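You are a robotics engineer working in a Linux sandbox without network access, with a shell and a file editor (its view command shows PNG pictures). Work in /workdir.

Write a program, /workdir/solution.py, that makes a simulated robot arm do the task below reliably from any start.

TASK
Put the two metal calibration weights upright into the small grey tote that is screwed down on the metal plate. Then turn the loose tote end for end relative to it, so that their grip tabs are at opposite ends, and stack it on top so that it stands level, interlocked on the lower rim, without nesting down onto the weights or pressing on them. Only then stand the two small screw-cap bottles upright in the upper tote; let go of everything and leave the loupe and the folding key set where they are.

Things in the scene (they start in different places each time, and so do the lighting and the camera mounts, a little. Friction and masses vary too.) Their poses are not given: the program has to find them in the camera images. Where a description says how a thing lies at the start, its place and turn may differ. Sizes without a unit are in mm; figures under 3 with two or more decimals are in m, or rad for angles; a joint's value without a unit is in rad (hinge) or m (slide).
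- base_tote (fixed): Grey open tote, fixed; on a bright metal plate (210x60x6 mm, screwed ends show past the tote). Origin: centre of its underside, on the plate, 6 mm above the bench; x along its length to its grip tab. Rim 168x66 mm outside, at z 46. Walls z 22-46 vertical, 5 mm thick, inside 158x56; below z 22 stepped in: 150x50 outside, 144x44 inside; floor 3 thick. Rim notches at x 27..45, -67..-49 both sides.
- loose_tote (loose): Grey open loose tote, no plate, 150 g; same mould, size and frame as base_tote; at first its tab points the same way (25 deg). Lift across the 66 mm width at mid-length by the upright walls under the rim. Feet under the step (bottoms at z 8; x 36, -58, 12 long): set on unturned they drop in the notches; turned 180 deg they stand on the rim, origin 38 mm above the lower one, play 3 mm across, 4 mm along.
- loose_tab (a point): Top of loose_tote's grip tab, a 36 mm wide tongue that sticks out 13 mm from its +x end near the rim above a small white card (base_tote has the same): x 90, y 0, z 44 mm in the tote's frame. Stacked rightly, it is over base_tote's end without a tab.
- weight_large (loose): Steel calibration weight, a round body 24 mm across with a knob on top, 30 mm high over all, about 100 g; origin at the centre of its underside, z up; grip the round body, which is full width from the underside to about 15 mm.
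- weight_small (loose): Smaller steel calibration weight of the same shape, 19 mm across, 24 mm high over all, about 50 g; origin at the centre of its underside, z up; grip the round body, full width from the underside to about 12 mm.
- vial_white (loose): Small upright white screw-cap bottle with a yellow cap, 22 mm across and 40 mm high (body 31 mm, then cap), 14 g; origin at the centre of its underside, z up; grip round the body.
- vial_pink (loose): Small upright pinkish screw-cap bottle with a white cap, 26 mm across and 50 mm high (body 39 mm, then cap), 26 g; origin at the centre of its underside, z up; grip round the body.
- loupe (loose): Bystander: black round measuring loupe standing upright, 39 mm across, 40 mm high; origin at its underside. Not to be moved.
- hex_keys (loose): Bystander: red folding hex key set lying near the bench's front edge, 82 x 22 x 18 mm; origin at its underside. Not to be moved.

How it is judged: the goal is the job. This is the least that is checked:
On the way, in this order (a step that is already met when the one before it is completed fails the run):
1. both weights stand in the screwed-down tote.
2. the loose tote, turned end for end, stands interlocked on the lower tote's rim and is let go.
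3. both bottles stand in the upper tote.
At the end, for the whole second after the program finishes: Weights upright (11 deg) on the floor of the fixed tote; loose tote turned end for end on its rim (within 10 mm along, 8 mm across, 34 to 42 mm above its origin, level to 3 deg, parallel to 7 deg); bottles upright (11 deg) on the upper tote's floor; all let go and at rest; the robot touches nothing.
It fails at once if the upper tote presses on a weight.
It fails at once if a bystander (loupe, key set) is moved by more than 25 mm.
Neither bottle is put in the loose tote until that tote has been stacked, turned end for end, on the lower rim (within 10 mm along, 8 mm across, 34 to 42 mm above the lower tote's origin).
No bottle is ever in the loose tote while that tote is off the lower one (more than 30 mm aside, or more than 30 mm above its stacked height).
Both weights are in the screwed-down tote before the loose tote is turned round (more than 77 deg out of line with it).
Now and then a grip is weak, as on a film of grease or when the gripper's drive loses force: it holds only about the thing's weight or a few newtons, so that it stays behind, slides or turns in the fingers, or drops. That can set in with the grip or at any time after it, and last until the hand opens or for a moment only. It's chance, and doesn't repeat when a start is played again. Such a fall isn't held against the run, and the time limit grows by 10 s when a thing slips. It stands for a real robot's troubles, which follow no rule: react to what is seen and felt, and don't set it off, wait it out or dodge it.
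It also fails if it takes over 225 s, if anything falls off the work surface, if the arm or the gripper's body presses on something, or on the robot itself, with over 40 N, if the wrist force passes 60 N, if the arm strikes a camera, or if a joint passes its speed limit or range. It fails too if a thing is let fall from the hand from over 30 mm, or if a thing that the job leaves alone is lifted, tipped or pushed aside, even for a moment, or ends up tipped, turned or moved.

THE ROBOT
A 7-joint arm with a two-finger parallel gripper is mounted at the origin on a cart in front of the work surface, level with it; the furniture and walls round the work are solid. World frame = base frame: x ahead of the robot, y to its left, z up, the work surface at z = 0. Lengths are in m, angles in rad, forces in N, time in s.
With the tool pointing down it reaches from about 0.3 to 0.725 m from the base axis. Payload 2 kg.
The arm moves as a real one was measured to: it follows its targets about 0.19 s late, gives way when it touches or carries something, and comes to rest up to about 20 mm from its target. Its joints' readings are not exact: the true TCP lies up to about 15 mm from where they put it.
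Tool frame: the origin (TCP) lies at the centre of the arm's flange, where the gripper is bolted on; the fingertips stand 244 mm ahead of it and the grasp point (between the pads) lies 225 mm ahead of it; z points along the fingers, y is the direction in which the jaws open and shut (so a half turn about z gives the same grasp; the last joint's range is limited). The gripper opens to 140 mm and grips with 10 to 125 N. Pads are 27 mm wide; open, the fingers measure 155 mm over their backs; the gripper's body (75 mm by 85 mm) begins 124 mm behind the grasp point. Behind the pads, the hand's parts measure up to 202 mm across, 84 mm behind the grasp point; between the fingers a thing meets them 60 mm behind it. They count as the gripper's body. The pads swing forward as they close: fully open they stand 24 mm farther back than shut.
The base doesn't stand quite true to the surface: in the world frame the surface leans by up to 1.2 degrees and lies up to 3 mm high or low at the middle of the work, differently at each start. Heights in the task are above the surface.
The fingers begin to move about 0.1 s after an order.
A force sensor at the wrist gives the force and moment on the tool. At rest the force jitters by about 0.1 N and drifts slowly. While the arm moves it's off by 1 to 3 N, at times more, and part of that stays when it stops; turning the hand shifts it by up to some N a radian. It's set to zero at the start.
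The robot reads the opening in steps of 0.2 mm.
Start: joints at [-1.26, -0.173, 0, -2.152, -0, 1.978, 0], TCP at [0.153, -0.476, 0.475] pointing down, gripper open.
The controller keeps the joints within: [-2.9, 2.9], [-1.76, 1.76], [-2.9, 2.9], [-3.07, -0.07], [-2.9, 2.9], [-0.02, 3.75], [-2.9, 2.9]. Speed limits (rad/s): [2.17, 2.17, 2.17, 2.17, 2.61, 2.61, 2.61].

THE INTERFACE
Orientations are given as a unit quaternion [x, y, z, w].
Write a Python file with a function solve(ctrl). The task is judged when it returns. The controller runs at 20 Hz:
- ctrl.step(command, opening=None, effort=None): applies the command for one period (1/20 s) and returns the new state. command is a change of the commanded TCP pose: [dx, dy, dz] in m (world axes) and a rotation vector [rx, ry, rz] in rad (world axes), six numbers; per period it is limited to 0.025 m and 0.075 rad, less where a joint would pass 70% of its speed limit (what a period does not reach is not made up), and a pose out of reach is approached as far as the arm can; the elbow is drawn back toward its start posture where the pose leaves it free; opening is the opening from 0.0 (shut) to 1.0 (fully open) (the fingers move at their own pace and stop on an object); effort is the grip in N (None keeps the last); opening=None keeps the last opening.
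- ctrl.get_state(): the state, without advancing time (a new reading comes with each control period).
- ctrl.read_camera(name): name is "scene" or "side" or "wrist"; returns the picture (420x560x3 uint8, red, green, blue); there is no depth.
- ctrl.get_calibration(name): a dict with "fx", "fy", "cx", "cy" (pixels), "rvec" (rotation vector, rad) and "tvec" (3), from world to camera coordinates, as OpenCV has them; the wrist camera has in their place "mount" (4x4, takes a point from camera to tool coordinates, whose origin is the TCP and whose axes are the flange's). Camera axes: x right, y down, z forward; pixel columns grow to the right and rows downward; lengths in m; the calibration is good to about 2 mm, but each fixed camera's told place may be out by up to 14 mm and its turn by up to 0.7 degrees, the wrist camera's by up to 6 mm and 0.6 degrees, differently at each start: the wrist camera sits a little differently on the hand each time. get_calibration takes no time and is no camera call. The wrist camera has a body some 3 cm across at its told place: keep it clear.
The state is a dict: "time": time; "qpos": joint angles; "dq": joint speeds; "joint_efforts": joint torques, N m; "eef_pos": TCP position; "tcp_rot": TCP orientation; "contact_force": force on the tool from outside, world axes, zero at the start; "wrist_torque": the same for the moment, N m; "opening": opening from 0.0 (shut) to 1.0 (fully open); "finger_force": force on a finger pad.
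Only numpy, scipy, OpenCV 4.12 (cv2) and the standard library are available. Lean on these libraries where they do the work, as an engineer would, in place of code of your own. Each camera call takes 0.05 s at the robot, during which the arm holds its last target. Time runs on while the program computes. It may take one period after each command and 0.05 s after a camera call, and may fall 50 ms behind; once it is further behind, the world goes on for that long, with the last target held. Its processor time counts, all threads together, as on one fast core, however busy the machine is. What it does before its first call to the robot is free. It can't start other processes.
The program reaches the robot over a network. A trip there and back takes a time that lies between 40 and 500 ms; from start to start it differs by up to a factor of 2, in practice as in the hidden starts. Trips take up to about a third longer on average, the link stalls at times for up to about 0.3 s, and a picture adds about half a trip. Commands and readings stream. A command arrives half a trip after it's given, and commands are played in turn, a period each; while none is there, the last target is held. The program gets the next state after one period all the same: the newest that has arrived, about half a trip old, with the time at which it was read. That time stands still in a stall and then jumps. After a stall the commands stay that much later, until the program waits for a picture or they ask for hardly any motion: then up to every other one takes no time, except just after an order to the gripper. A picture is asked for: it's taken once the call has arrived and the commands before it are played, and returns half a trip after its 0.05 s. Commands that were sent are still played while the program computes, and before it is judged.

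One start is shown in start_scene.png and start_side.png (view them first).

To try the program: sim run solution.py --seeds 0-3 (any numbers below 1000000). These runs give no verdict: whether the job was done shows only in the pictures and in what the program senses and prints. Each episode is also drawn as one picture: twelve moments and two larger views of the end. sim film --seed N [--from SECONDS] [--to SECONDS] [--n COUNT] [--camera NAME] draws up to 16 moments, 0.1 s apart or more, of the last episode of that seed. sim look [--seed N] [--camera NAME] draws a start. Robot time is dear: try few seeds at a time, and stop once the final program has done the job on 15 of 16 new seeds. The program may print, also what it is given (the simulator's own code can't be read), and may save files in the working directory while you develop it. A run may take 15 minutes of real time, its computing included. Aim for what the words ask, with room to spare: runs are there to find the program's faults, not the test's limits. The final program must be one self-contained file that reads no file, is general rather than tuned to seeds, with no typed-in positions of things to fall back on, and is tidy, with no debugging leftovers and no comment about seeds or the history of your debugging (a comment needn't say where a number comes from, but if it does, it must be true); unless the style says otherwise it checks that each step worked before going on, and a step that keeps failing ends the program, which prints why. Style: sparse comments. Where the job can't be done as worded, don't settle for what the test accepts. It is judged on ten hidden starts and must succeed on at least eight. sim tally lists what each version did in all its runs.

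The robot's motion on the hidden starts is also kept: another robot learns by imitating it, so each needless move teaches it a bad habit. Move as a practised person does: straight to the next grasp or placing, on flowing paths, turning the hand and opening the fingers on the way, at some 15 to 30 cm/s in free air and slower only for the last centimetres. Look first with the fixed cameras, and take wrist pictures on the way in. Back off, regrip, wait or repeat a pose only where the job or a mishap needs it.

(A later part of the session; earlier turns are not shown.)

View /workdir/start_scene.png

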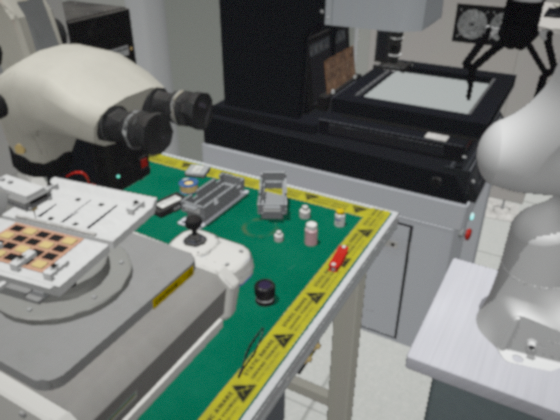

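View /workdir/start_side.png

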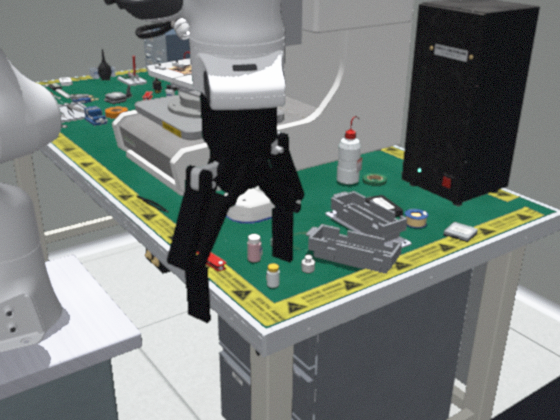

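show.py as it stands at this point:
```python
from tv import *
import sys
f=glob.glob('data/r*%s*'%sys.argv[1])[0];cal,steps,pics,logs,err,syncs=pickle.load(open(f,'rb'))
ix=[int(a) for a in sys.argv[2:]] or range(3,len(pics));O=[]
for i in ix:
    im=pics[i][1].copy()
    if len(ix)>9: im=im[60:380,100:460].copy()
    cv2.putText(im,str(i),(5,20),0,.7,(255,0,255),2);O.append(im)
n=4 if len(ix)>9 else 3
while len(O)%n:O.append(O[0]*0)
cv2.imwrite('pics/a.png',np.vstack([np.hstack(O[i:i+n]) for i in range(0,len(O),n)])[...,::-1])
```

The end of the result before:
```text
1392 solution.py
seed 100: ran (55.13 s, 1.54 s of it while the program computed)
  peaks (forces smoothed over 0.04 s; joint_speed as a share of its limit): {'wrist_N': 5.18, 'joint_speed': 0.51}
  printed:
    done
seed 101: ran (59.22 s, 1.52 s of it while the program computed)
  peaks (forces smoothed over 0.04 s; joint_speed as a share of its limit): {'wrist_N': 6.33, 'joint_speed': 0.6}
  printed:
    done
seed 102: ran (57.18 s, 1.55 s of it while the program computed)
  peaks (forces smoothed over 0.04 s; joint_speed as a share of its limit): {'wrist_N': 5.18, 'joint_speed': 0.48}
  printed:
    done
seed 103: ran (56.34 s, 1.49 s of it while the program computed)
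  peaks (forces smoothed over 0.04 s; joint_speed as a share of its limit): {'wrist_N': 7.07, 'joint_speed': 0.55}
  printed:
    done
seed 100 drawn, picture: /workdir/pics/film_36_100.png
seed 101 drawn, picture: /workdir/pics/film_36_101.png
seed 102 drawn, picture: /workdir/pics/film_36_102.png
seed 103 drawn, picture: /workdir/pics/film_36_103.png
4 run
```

```bash
cd /workdir; cat > ends.py <<'E'
import sys,glob,os,cv2,numpy as np
O=[]
for s in sys.argv[1:]:
    f=max(glob.glob('pics/film_*_%s.png'%s),key=os.path.getmtime);im=cv2.imread(f)[675:].copy()
    cv2.putText(im,s,(10,50),0,1,(255,0,255),2);O.append(im)
if len(O)%2:O.append(O[0]*0)
cv2.imwrite('pics/a.png',np.vstack([np.hstack(O[i:i+2]) for i in range(0,len(O),2)]))
E
python3 ends.py 100 101 102 103
```

View /workdir/pics/a.png

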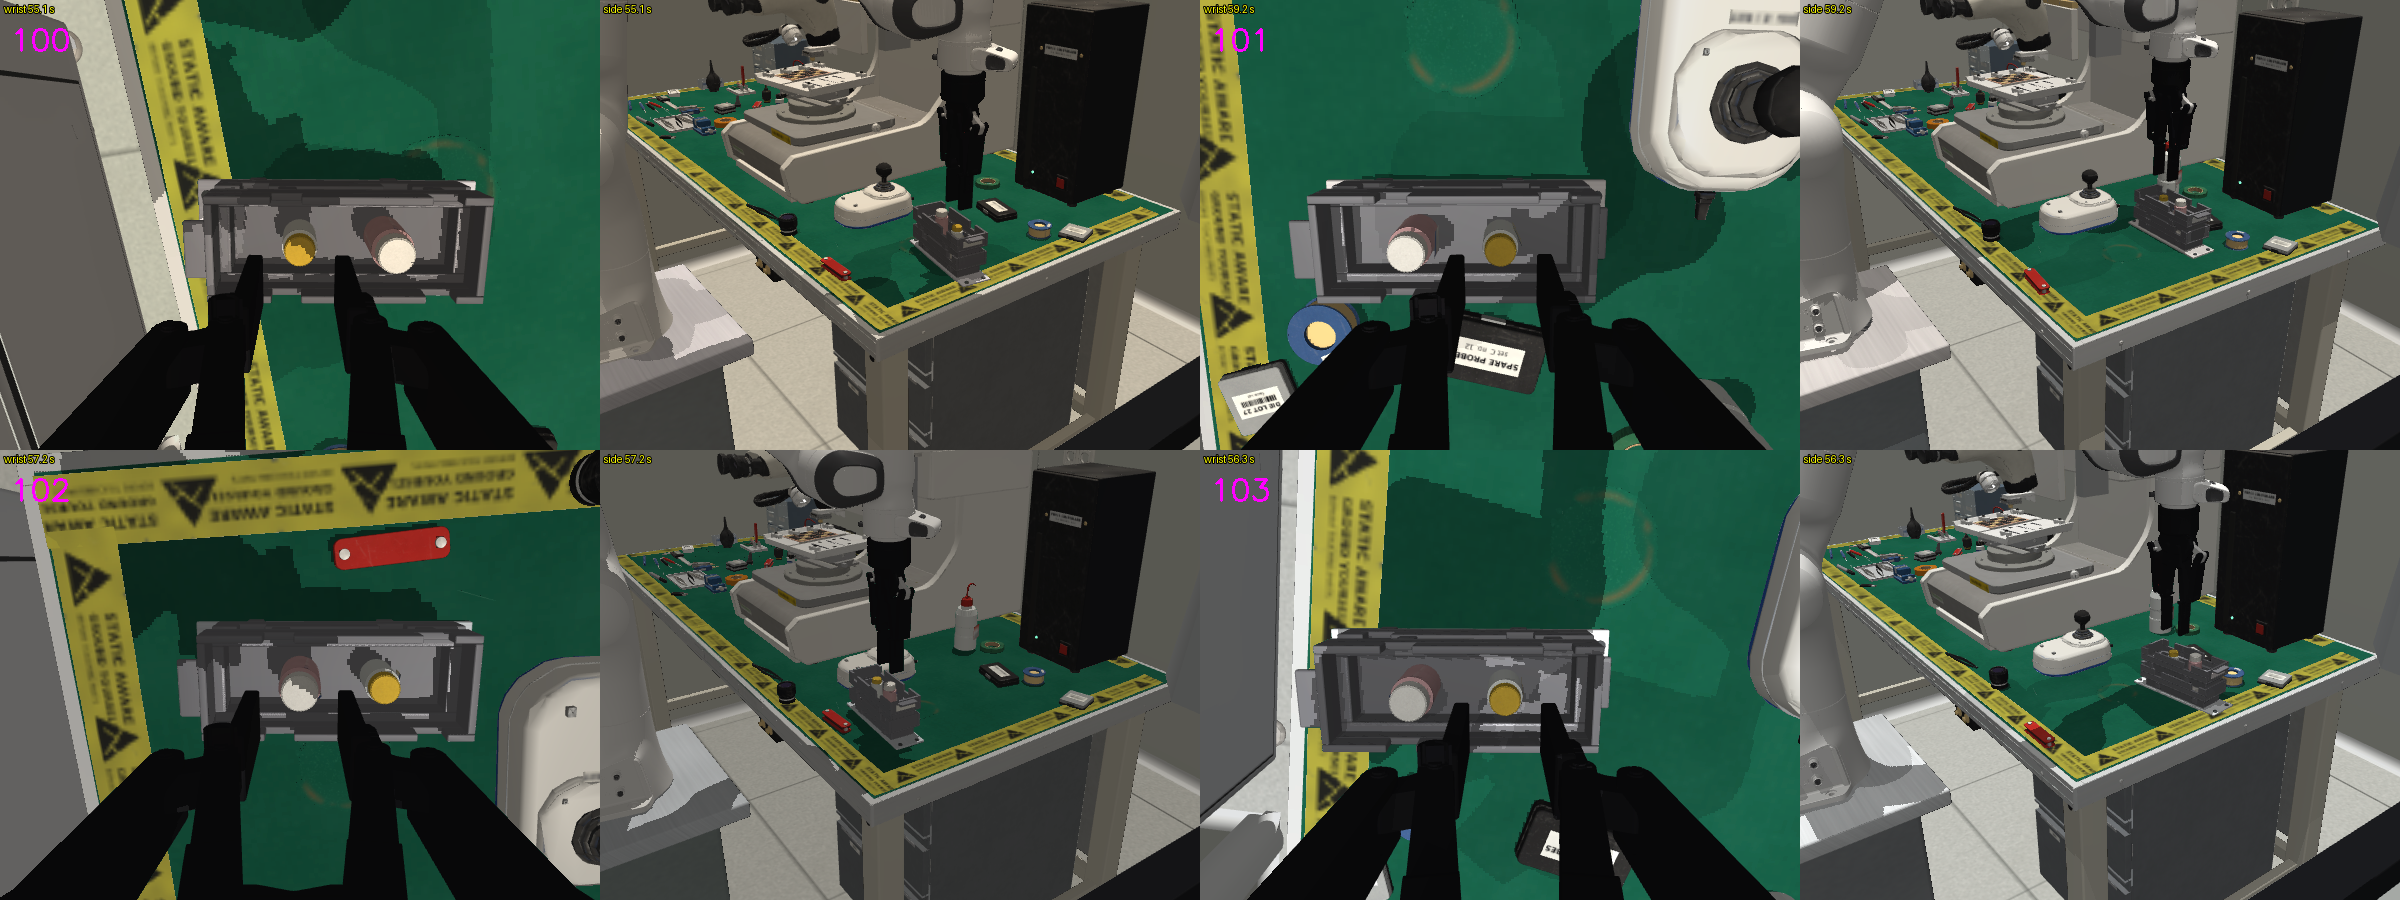

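```bash
cd /workdir; sim run solution.py --seeds 104-107 | grep -v drawn; python3 ends.py 104 105 106 107
```

View /workdir/pics/a.png

```text
seed 104: ran (59.62 s, 2.24 s of it while the program computed)
  peaks (forces smoothed over 0.04 s; joint_speed as a share of its limit): {'wrist_N': 11.06, 'joint_speed': 0.59}
  printed:
    done
seed 105: ran (60.62 s, 1.29 s of it while the program computed)
  peaks (forces smoothed over 0.04 s; joint_speed as a share of its limit): {'wrist_N': 6.03, 'joint_speed': 0.6}
  printed:
    done
seed 106: ran (59.77 s, 1.42 s of it while the program computed)
  peaks (forces smoothed over 0.04 s; joint_speed as a share of its limit): {'wrist_N': 5.72, 'joint_speed': 0.59}
  printed:
    done
seed 107: ran (56.97 s, 1.2 s of it while the program computed)
  peaks (forces smoothed over 0.04 s; joint_speed as a share of its limit): {'wrist_N': 5.23, 'joint_speed': 0.57}
  printed:
    done
4 run
```

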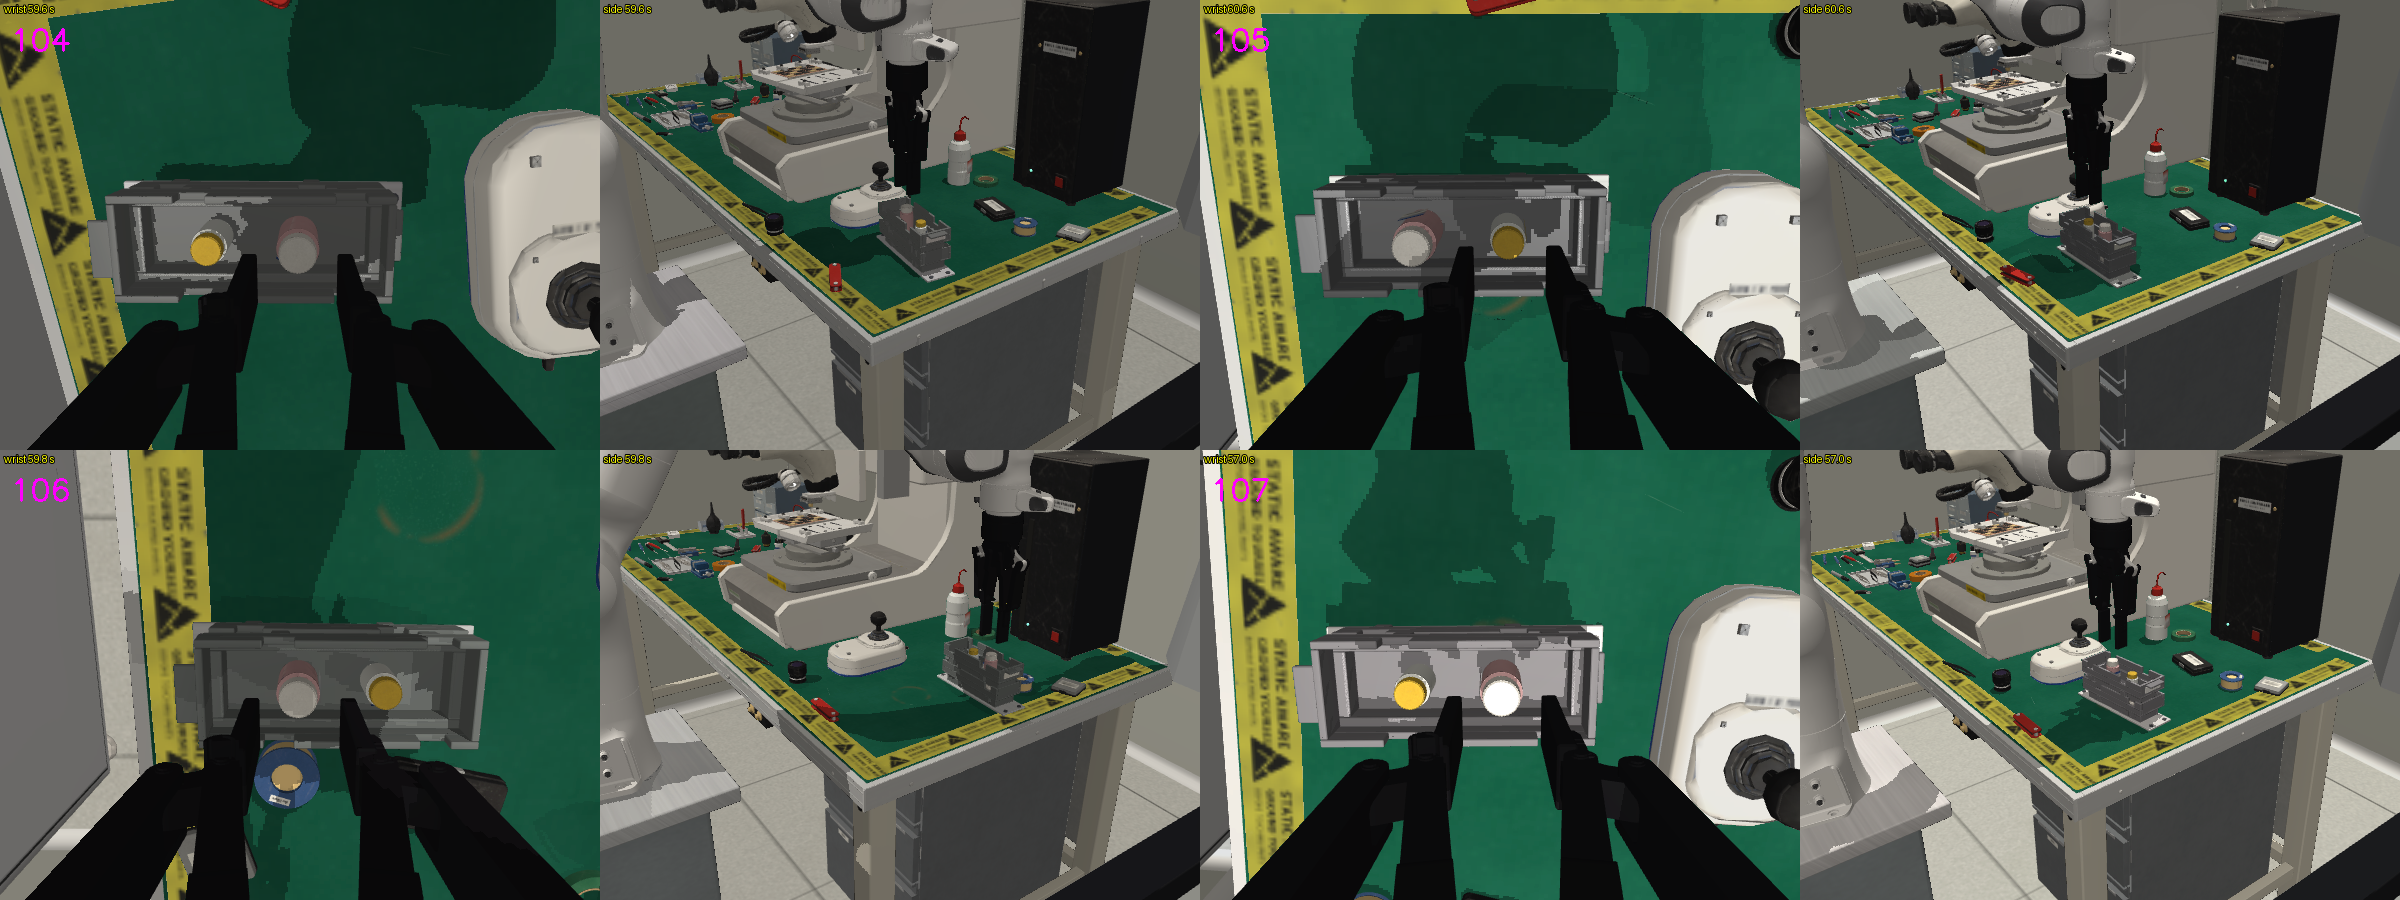

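```bash
cd /workdir; sim tally | tail -3; sim film --seed 104 --from 4 --to 58 --n 16 --camera wrist; for s in 100 102 106; do sim film --seed $s --from 22 --to 38 --n 4 --camera wrist; done
```

```text
version 9, dev.py: 2 runs, on seeds 0,2; peak wrist force 9 N, highest fall 14 mm, largest shift of a thing to be left alone 0 mm
version 10, dev.py: 1 runs, on seeds 2; peak wrist force 6 N, highest fall 24 mm, largest shift of a thing to be left alone 0 mm
version 11, solution.py as it stands: 8 runs, on seeds 100-107; peak wrist force 11 N, highest fall 0 mm, largest shift of a thing to be left alone 0 mm
picture: /workdir/pics/part_1_104.png
picture: /workdir/pics/part_2_100.png
picture: /workdir/pics/part_3_102.png
picture: /workdir/pics/part_4_106.png
```

View /workdir/pics/part_1_104.png

```bash
cd /workdir; python3 -c "
import cv2,numpy as np
I=[cv2.imread('pics/'+f) for f in ('part_2_100.png','part_3_102.png','part_4_106.png')];print([i.shape for i in I]);cv2.imwrite('pics/a.png',np.vstack(I) if I[0].shape[1]>2*I[0].shape[0] else np.hstack(I))"
```

View /workdir/pics/a.png

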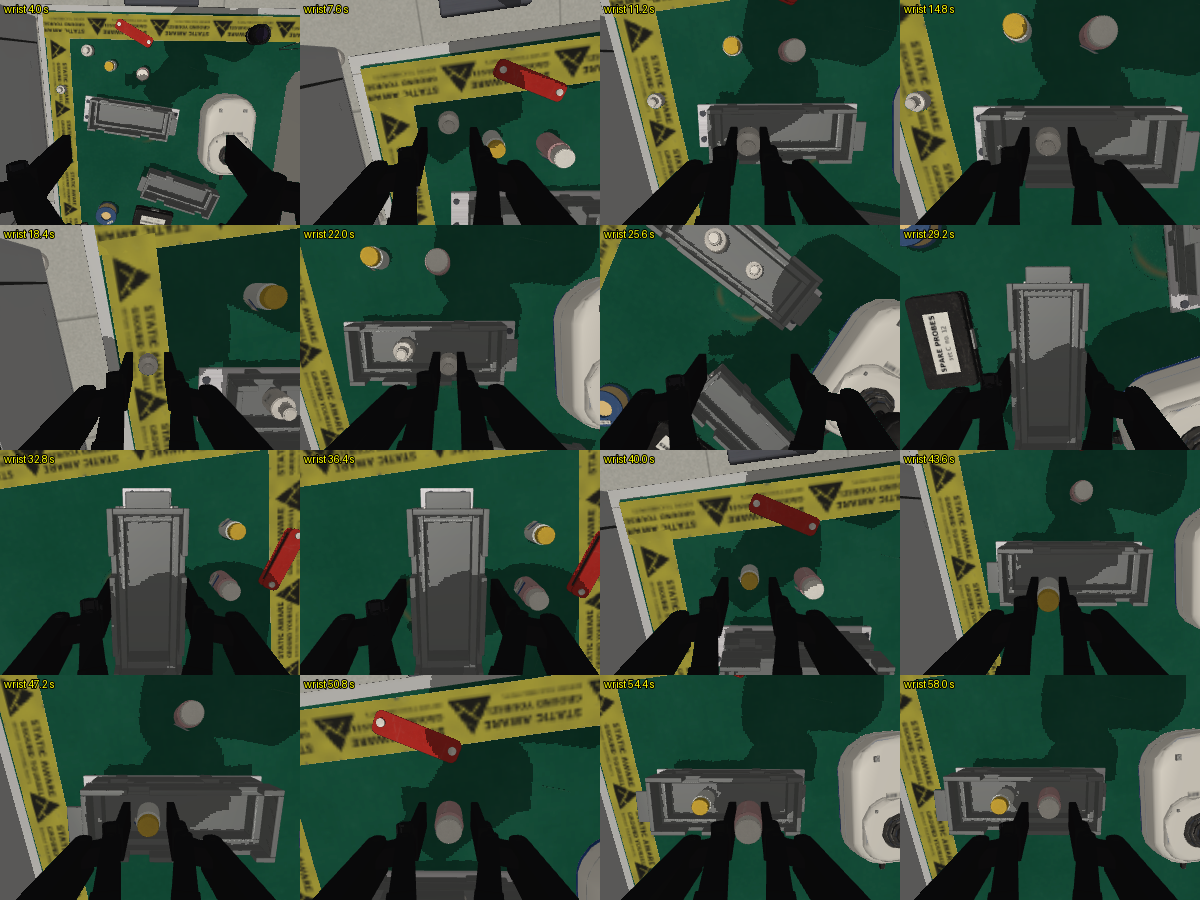

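```text
[(900, 1200, 3), (900, 1200, 3), (900, 1200, 3)]
```

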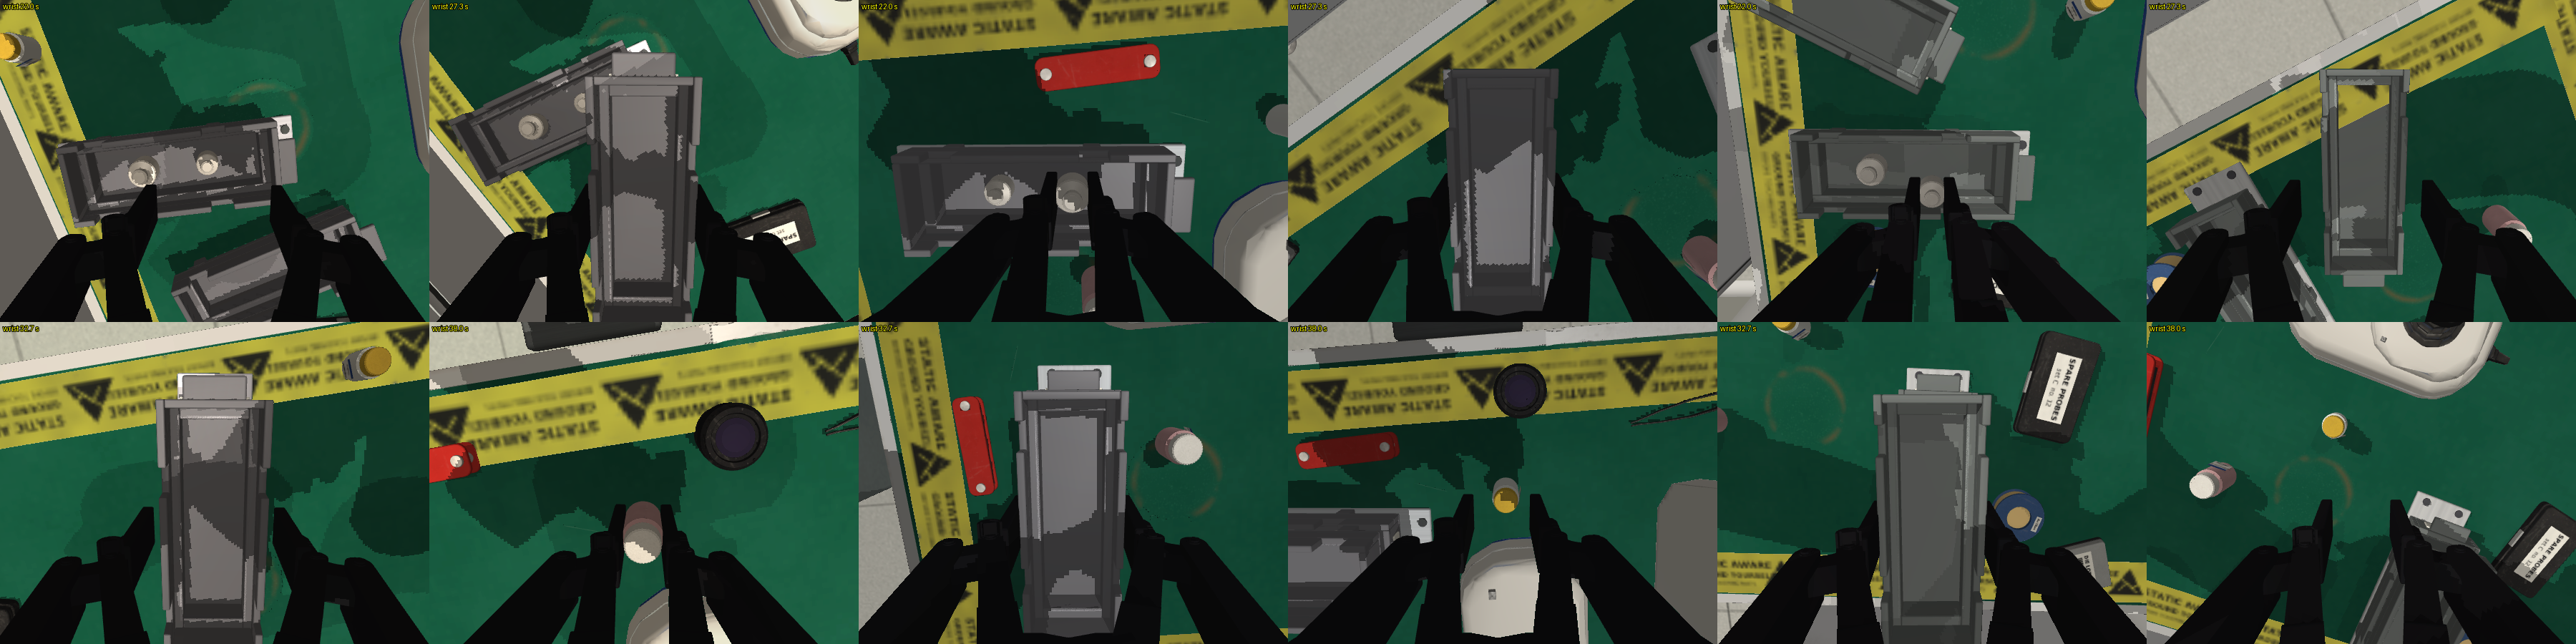

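```bash
cd /workdir; sim run solution.py --seeds 108-111 | grep -v drawn; python3 ends.py 108 109 110 111
```

View /workdir/pics/a.png

```text
seed 108: ran (61.26 s, 2.16 s of it while the program computed)
  peaks (forces smoothed over 0.04 s; joint_speed as a share of its limit): {'wrist_N': 12.96, 'joint_speed': 0.49}
  printed:
    9.3 s: the large weight was lost
    done
seed 109: ran (65.47 s, 1.41 s of it while the program computed)
  peaks (forces smoothed over 0.04 s; joint_speed as a share of its limit): {'wrist_N': 6.42, 'joint_speed': 0.57}
  printed:
    done
seed 110: ran (57.09 s, 1.43 s of it while the program computed)
  peaks (forces smoothed over 0.04 s; joint_speed as a share of its limit): {'wrist_N': 6.28, 'joint_speed': 0.57}
  printed:
    done
seed 111: ran (60.56 s, 1.49 s of it while the program computed)
  peaks (forces smoothed over 0.04 s; joint_speed as a share of its limit): {'wrist_N': 12.87, 'joint_speed': 0.59}
  printed:
    done
4 run
```

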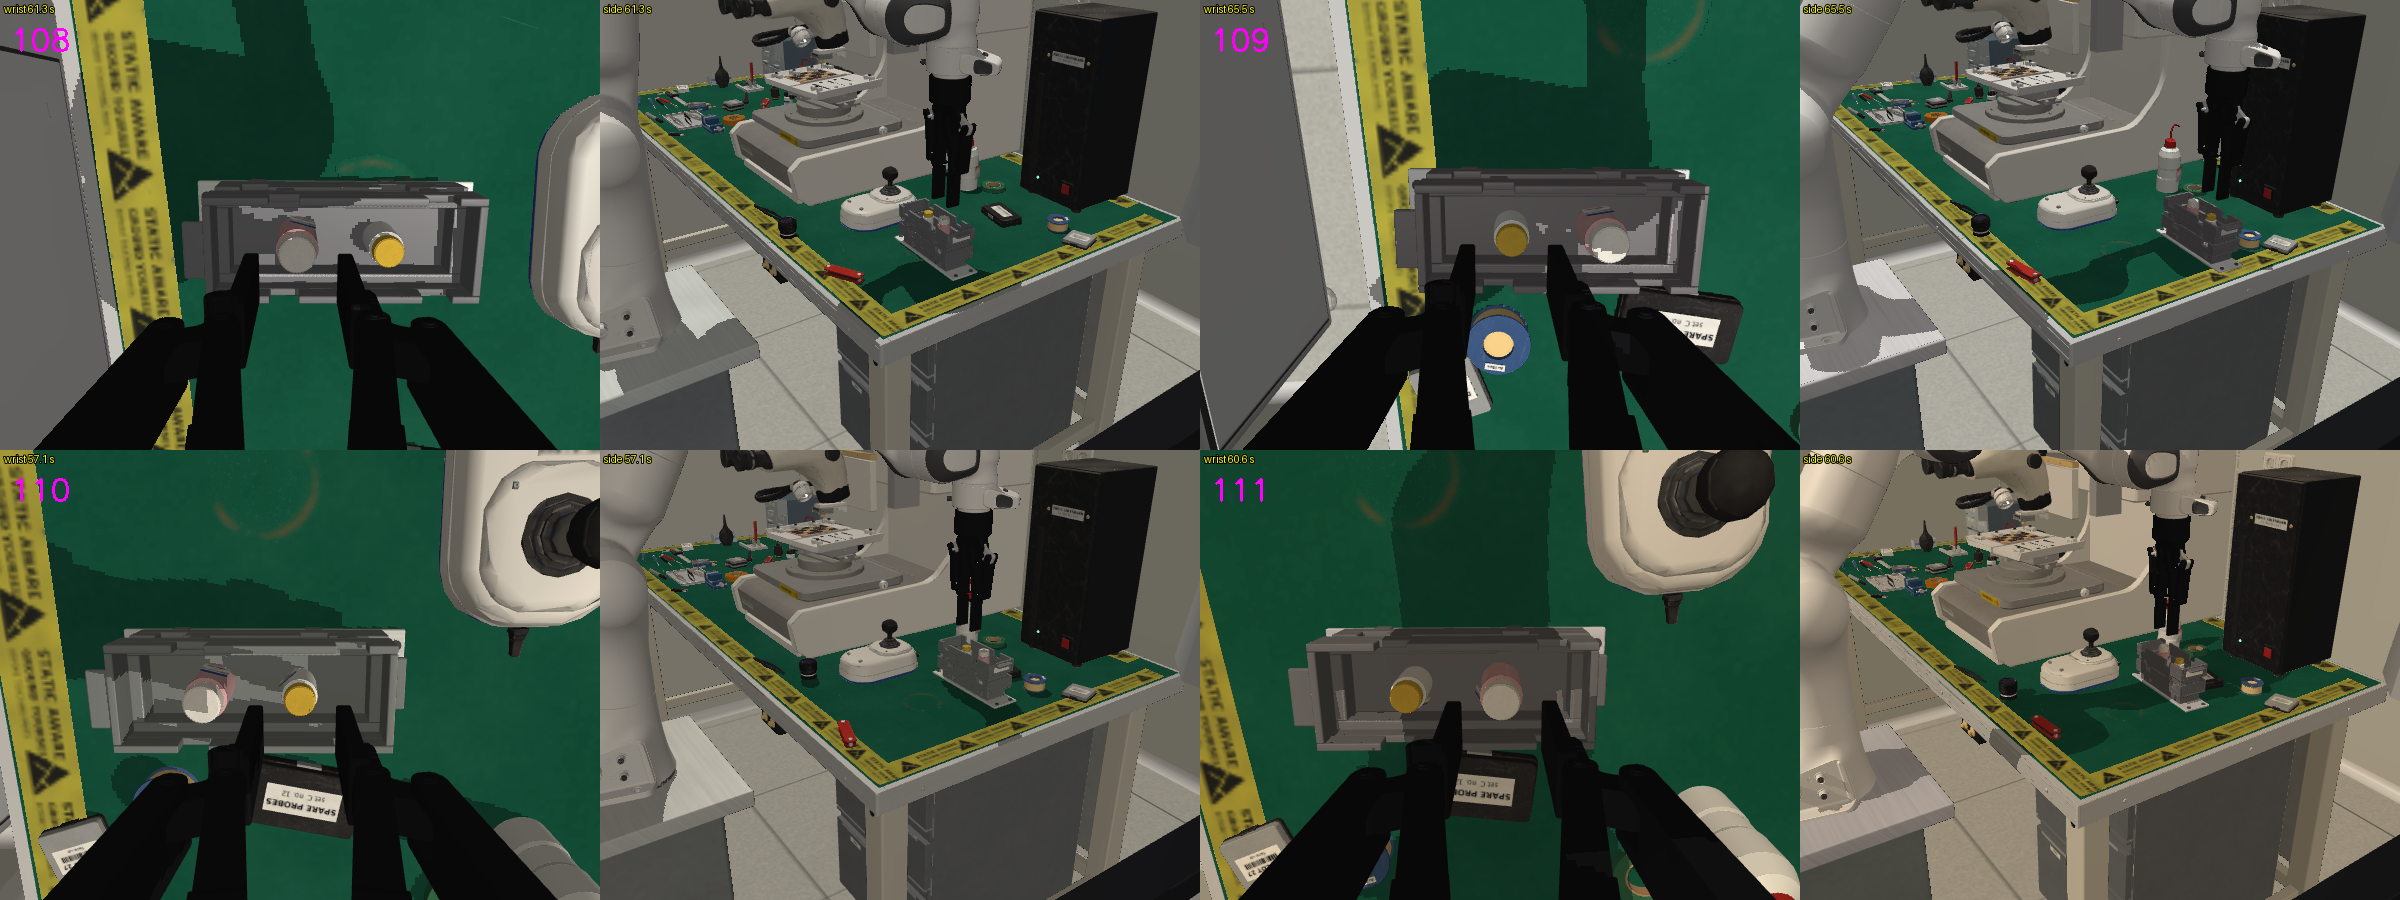

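```bash
cd /workdir; sim film --seed 108 --from 7 --to 31 --n 16 --camera wrist; sim run solution.py --seeds 112-115 | grep -v drawn; python3 ends.py 112 113 114 115; sim tally | tail -1; ls -t pics/part*108*
```

View /workdir/pics/a.png

```text
picture: /workdir/pics/part_5_108.png
seed 112: ran (58.64 s, 1.46 s of it while the program computed)
  peaks (forces smoothed over 0.04 s; joint_speed as a share of its limit): {'wrist_N': 6.01, 'joint_speed': 0.43}
  printed:
    done
seed 113: ran (60.43 s, 1.5 s of it while the program computed)
  peaks (forces smoothed over 0.04 s; joint_speed as a share of its limit): {'wrist_N': 5.48, 'joint_speed': 0.55}
  printed:
    done
seed 114: ran (60.63 s, 1.57 s of it while the program computed)
  peaks (forces smoothed over 0.04 s; joint_speed as a share of its limit): {'wrist_N': 5.56, 'joint_speed': 0.57}
  printed:
    done
seed 115: ran (57.48 s, 1.47 s of it while the program computed)
  peaks (forces smoothed over 0.04 s; joint_speed as a share of its limit): {'wrist_N': 6.22, 'joint_speed': 0.54}
  printed:
    done
4 run
version 11, solution.py as it stands: 16 runs, on seeds 100-115; peak wrist force 13 N, highest fall 0 mm, largest shift of a thing to be left alone 0 mm
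pics/part_5_108.png
```

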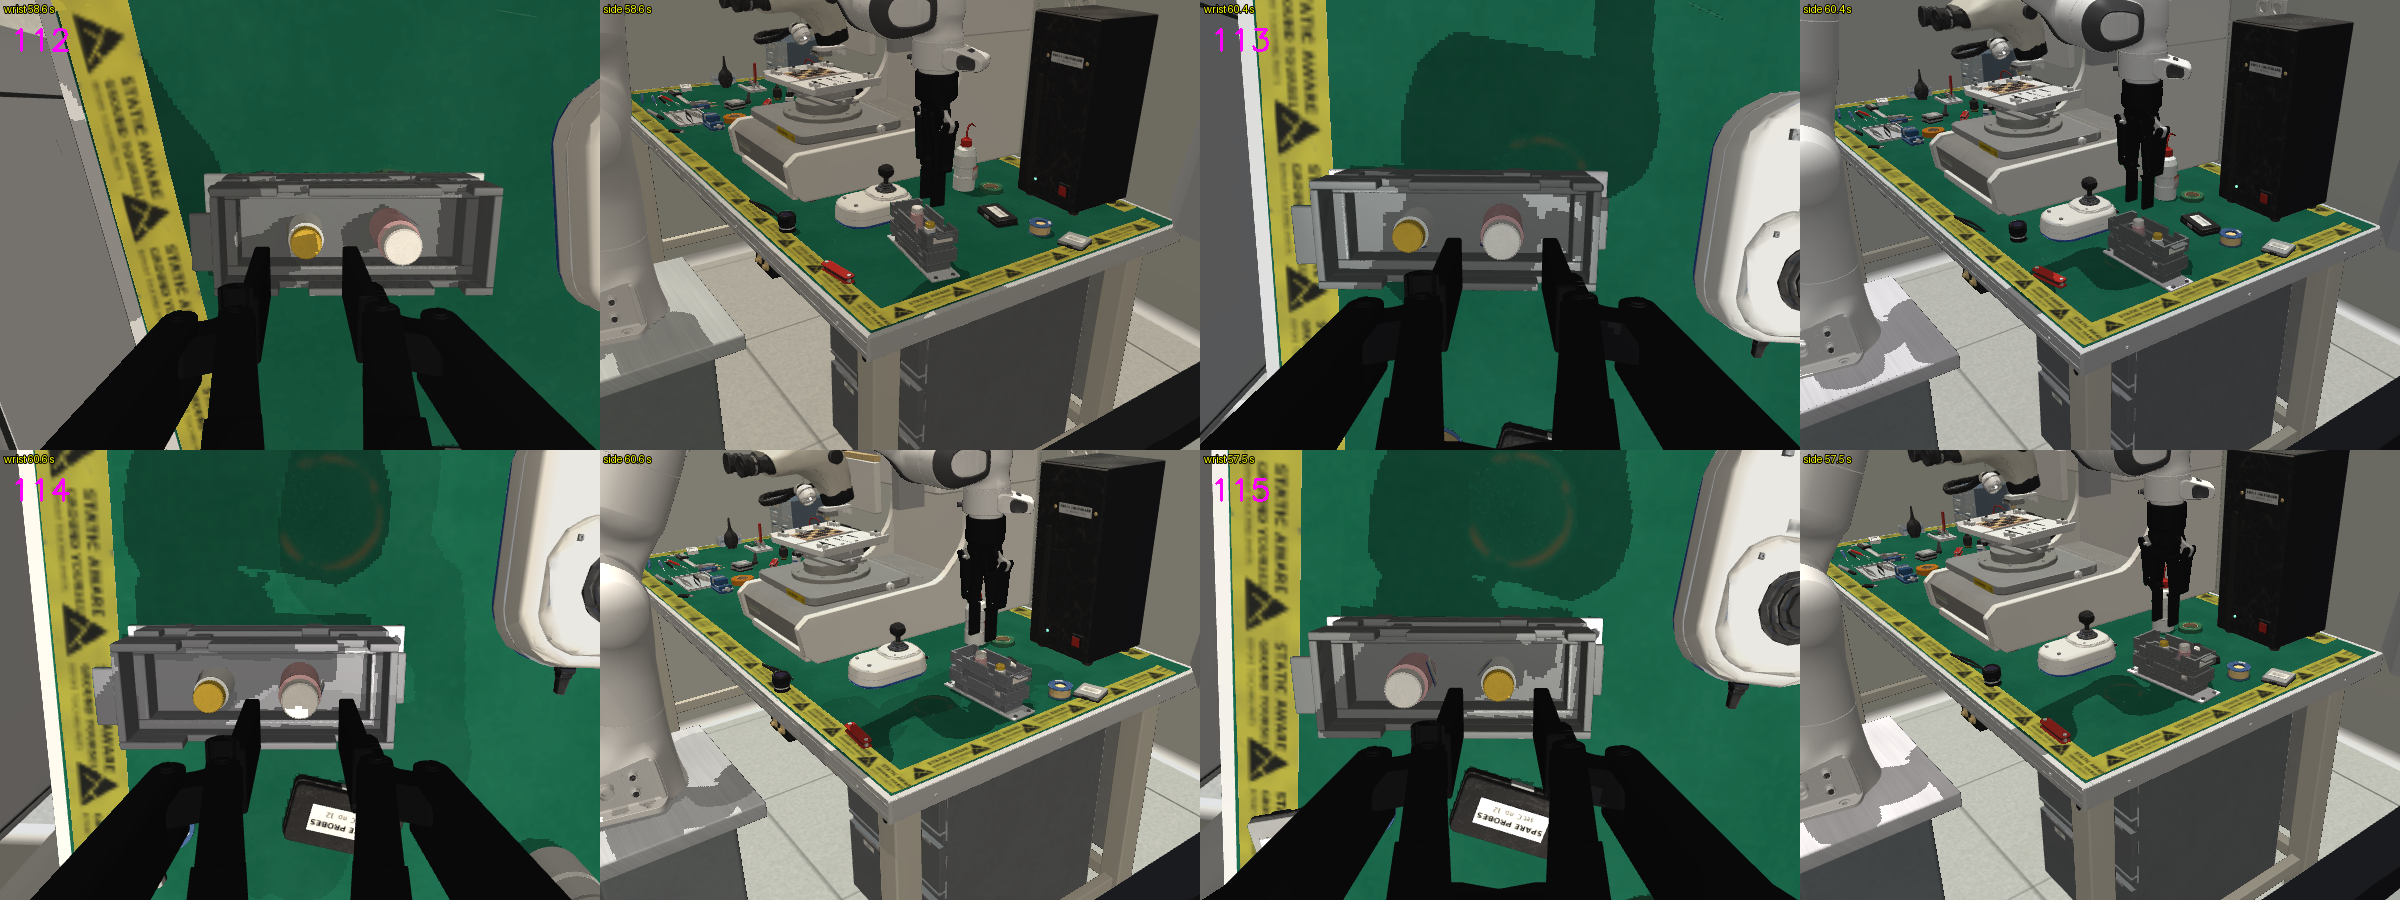

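View /workdir/pics/part_5_108.png

```bash
cd /workdir; F=""; for s in 101 103 105 107 109 110 111 112 113 114 115; do F="$F $(sim film --seed $s --from 21.5 --to 26.5 --n 4 --camera wrist | awk '{print $2}')"; done; python3 - $F <<'E'
import sys,cv2,numpy as np
O=[]
for f in sys.argv[1:]:
    im=cv2.resize(cv2.imread(f),(600,450),interpolation=cv2.INTER_AREA);cv2.putText(im,f[-7:-4],(5,40),0,.8,(255,0,255),2);O.append(im)
O.append(O[0]*0);cv2.imwrite('pics/a.png',np.vstack([np.hstack(O[i:i+4]) for i in (0,4,8)]))
E
grep -n '#' solution.py | grep -v -- '-----'; grep -nE 'open\(|LOG|pickle|seed' solution.py
```

View /workdir/pics/a.png

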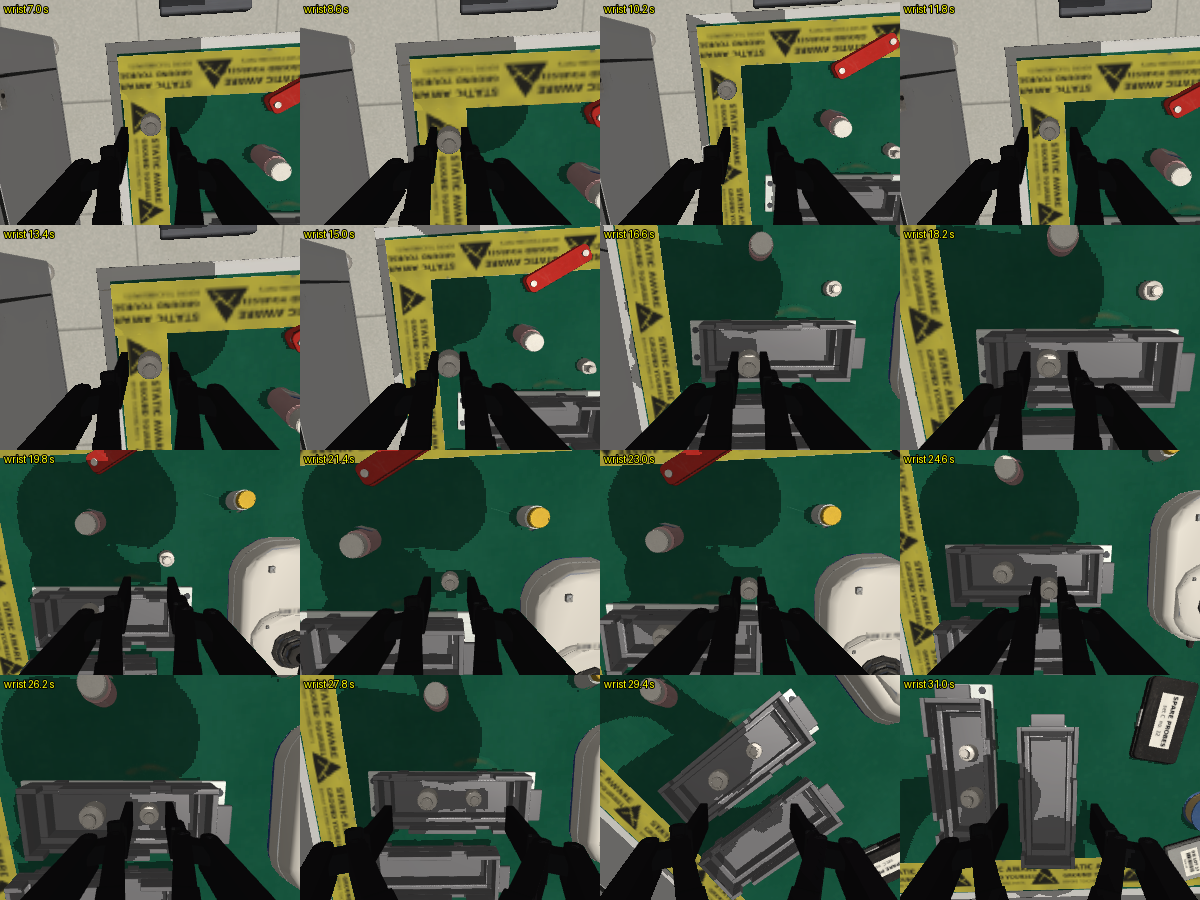

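```text
716:        # The elbow's swing cannot be commanded: find the speed at which it balances.
810:            # Far off with nothing in the way: the controller's target is not where the model has it.
1073:                # The spare height lets the thing pass over the rest even if it slides to the fingertips.
1368:            # A falling thing may have knocked the other one over.
```

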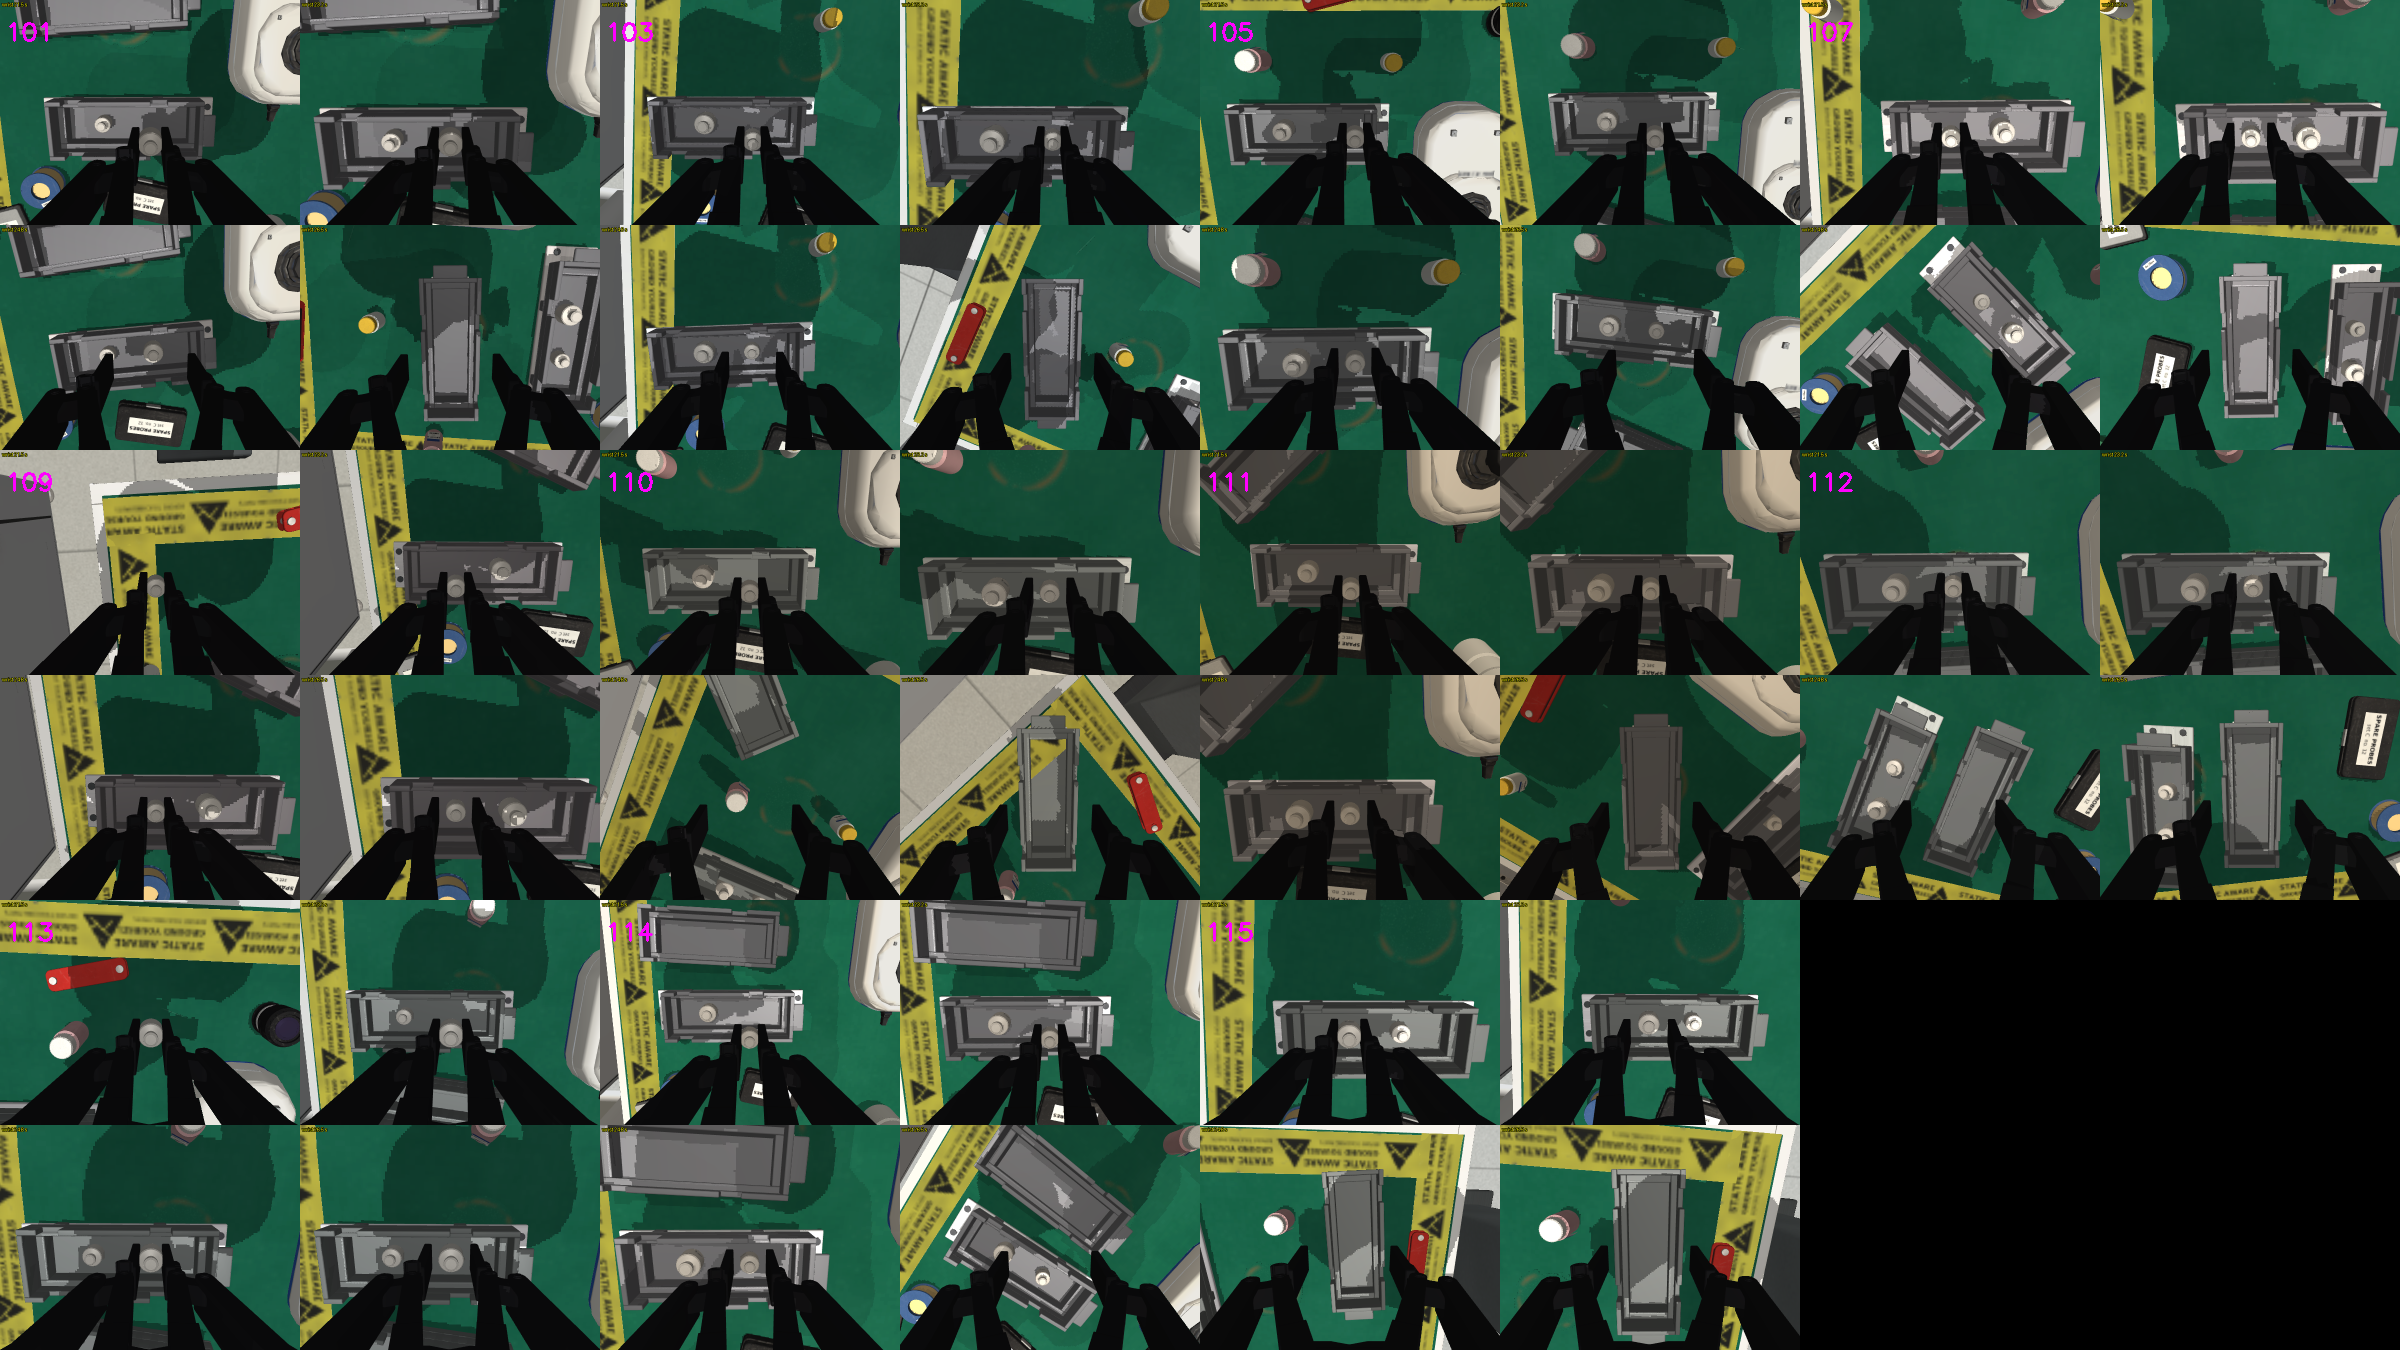

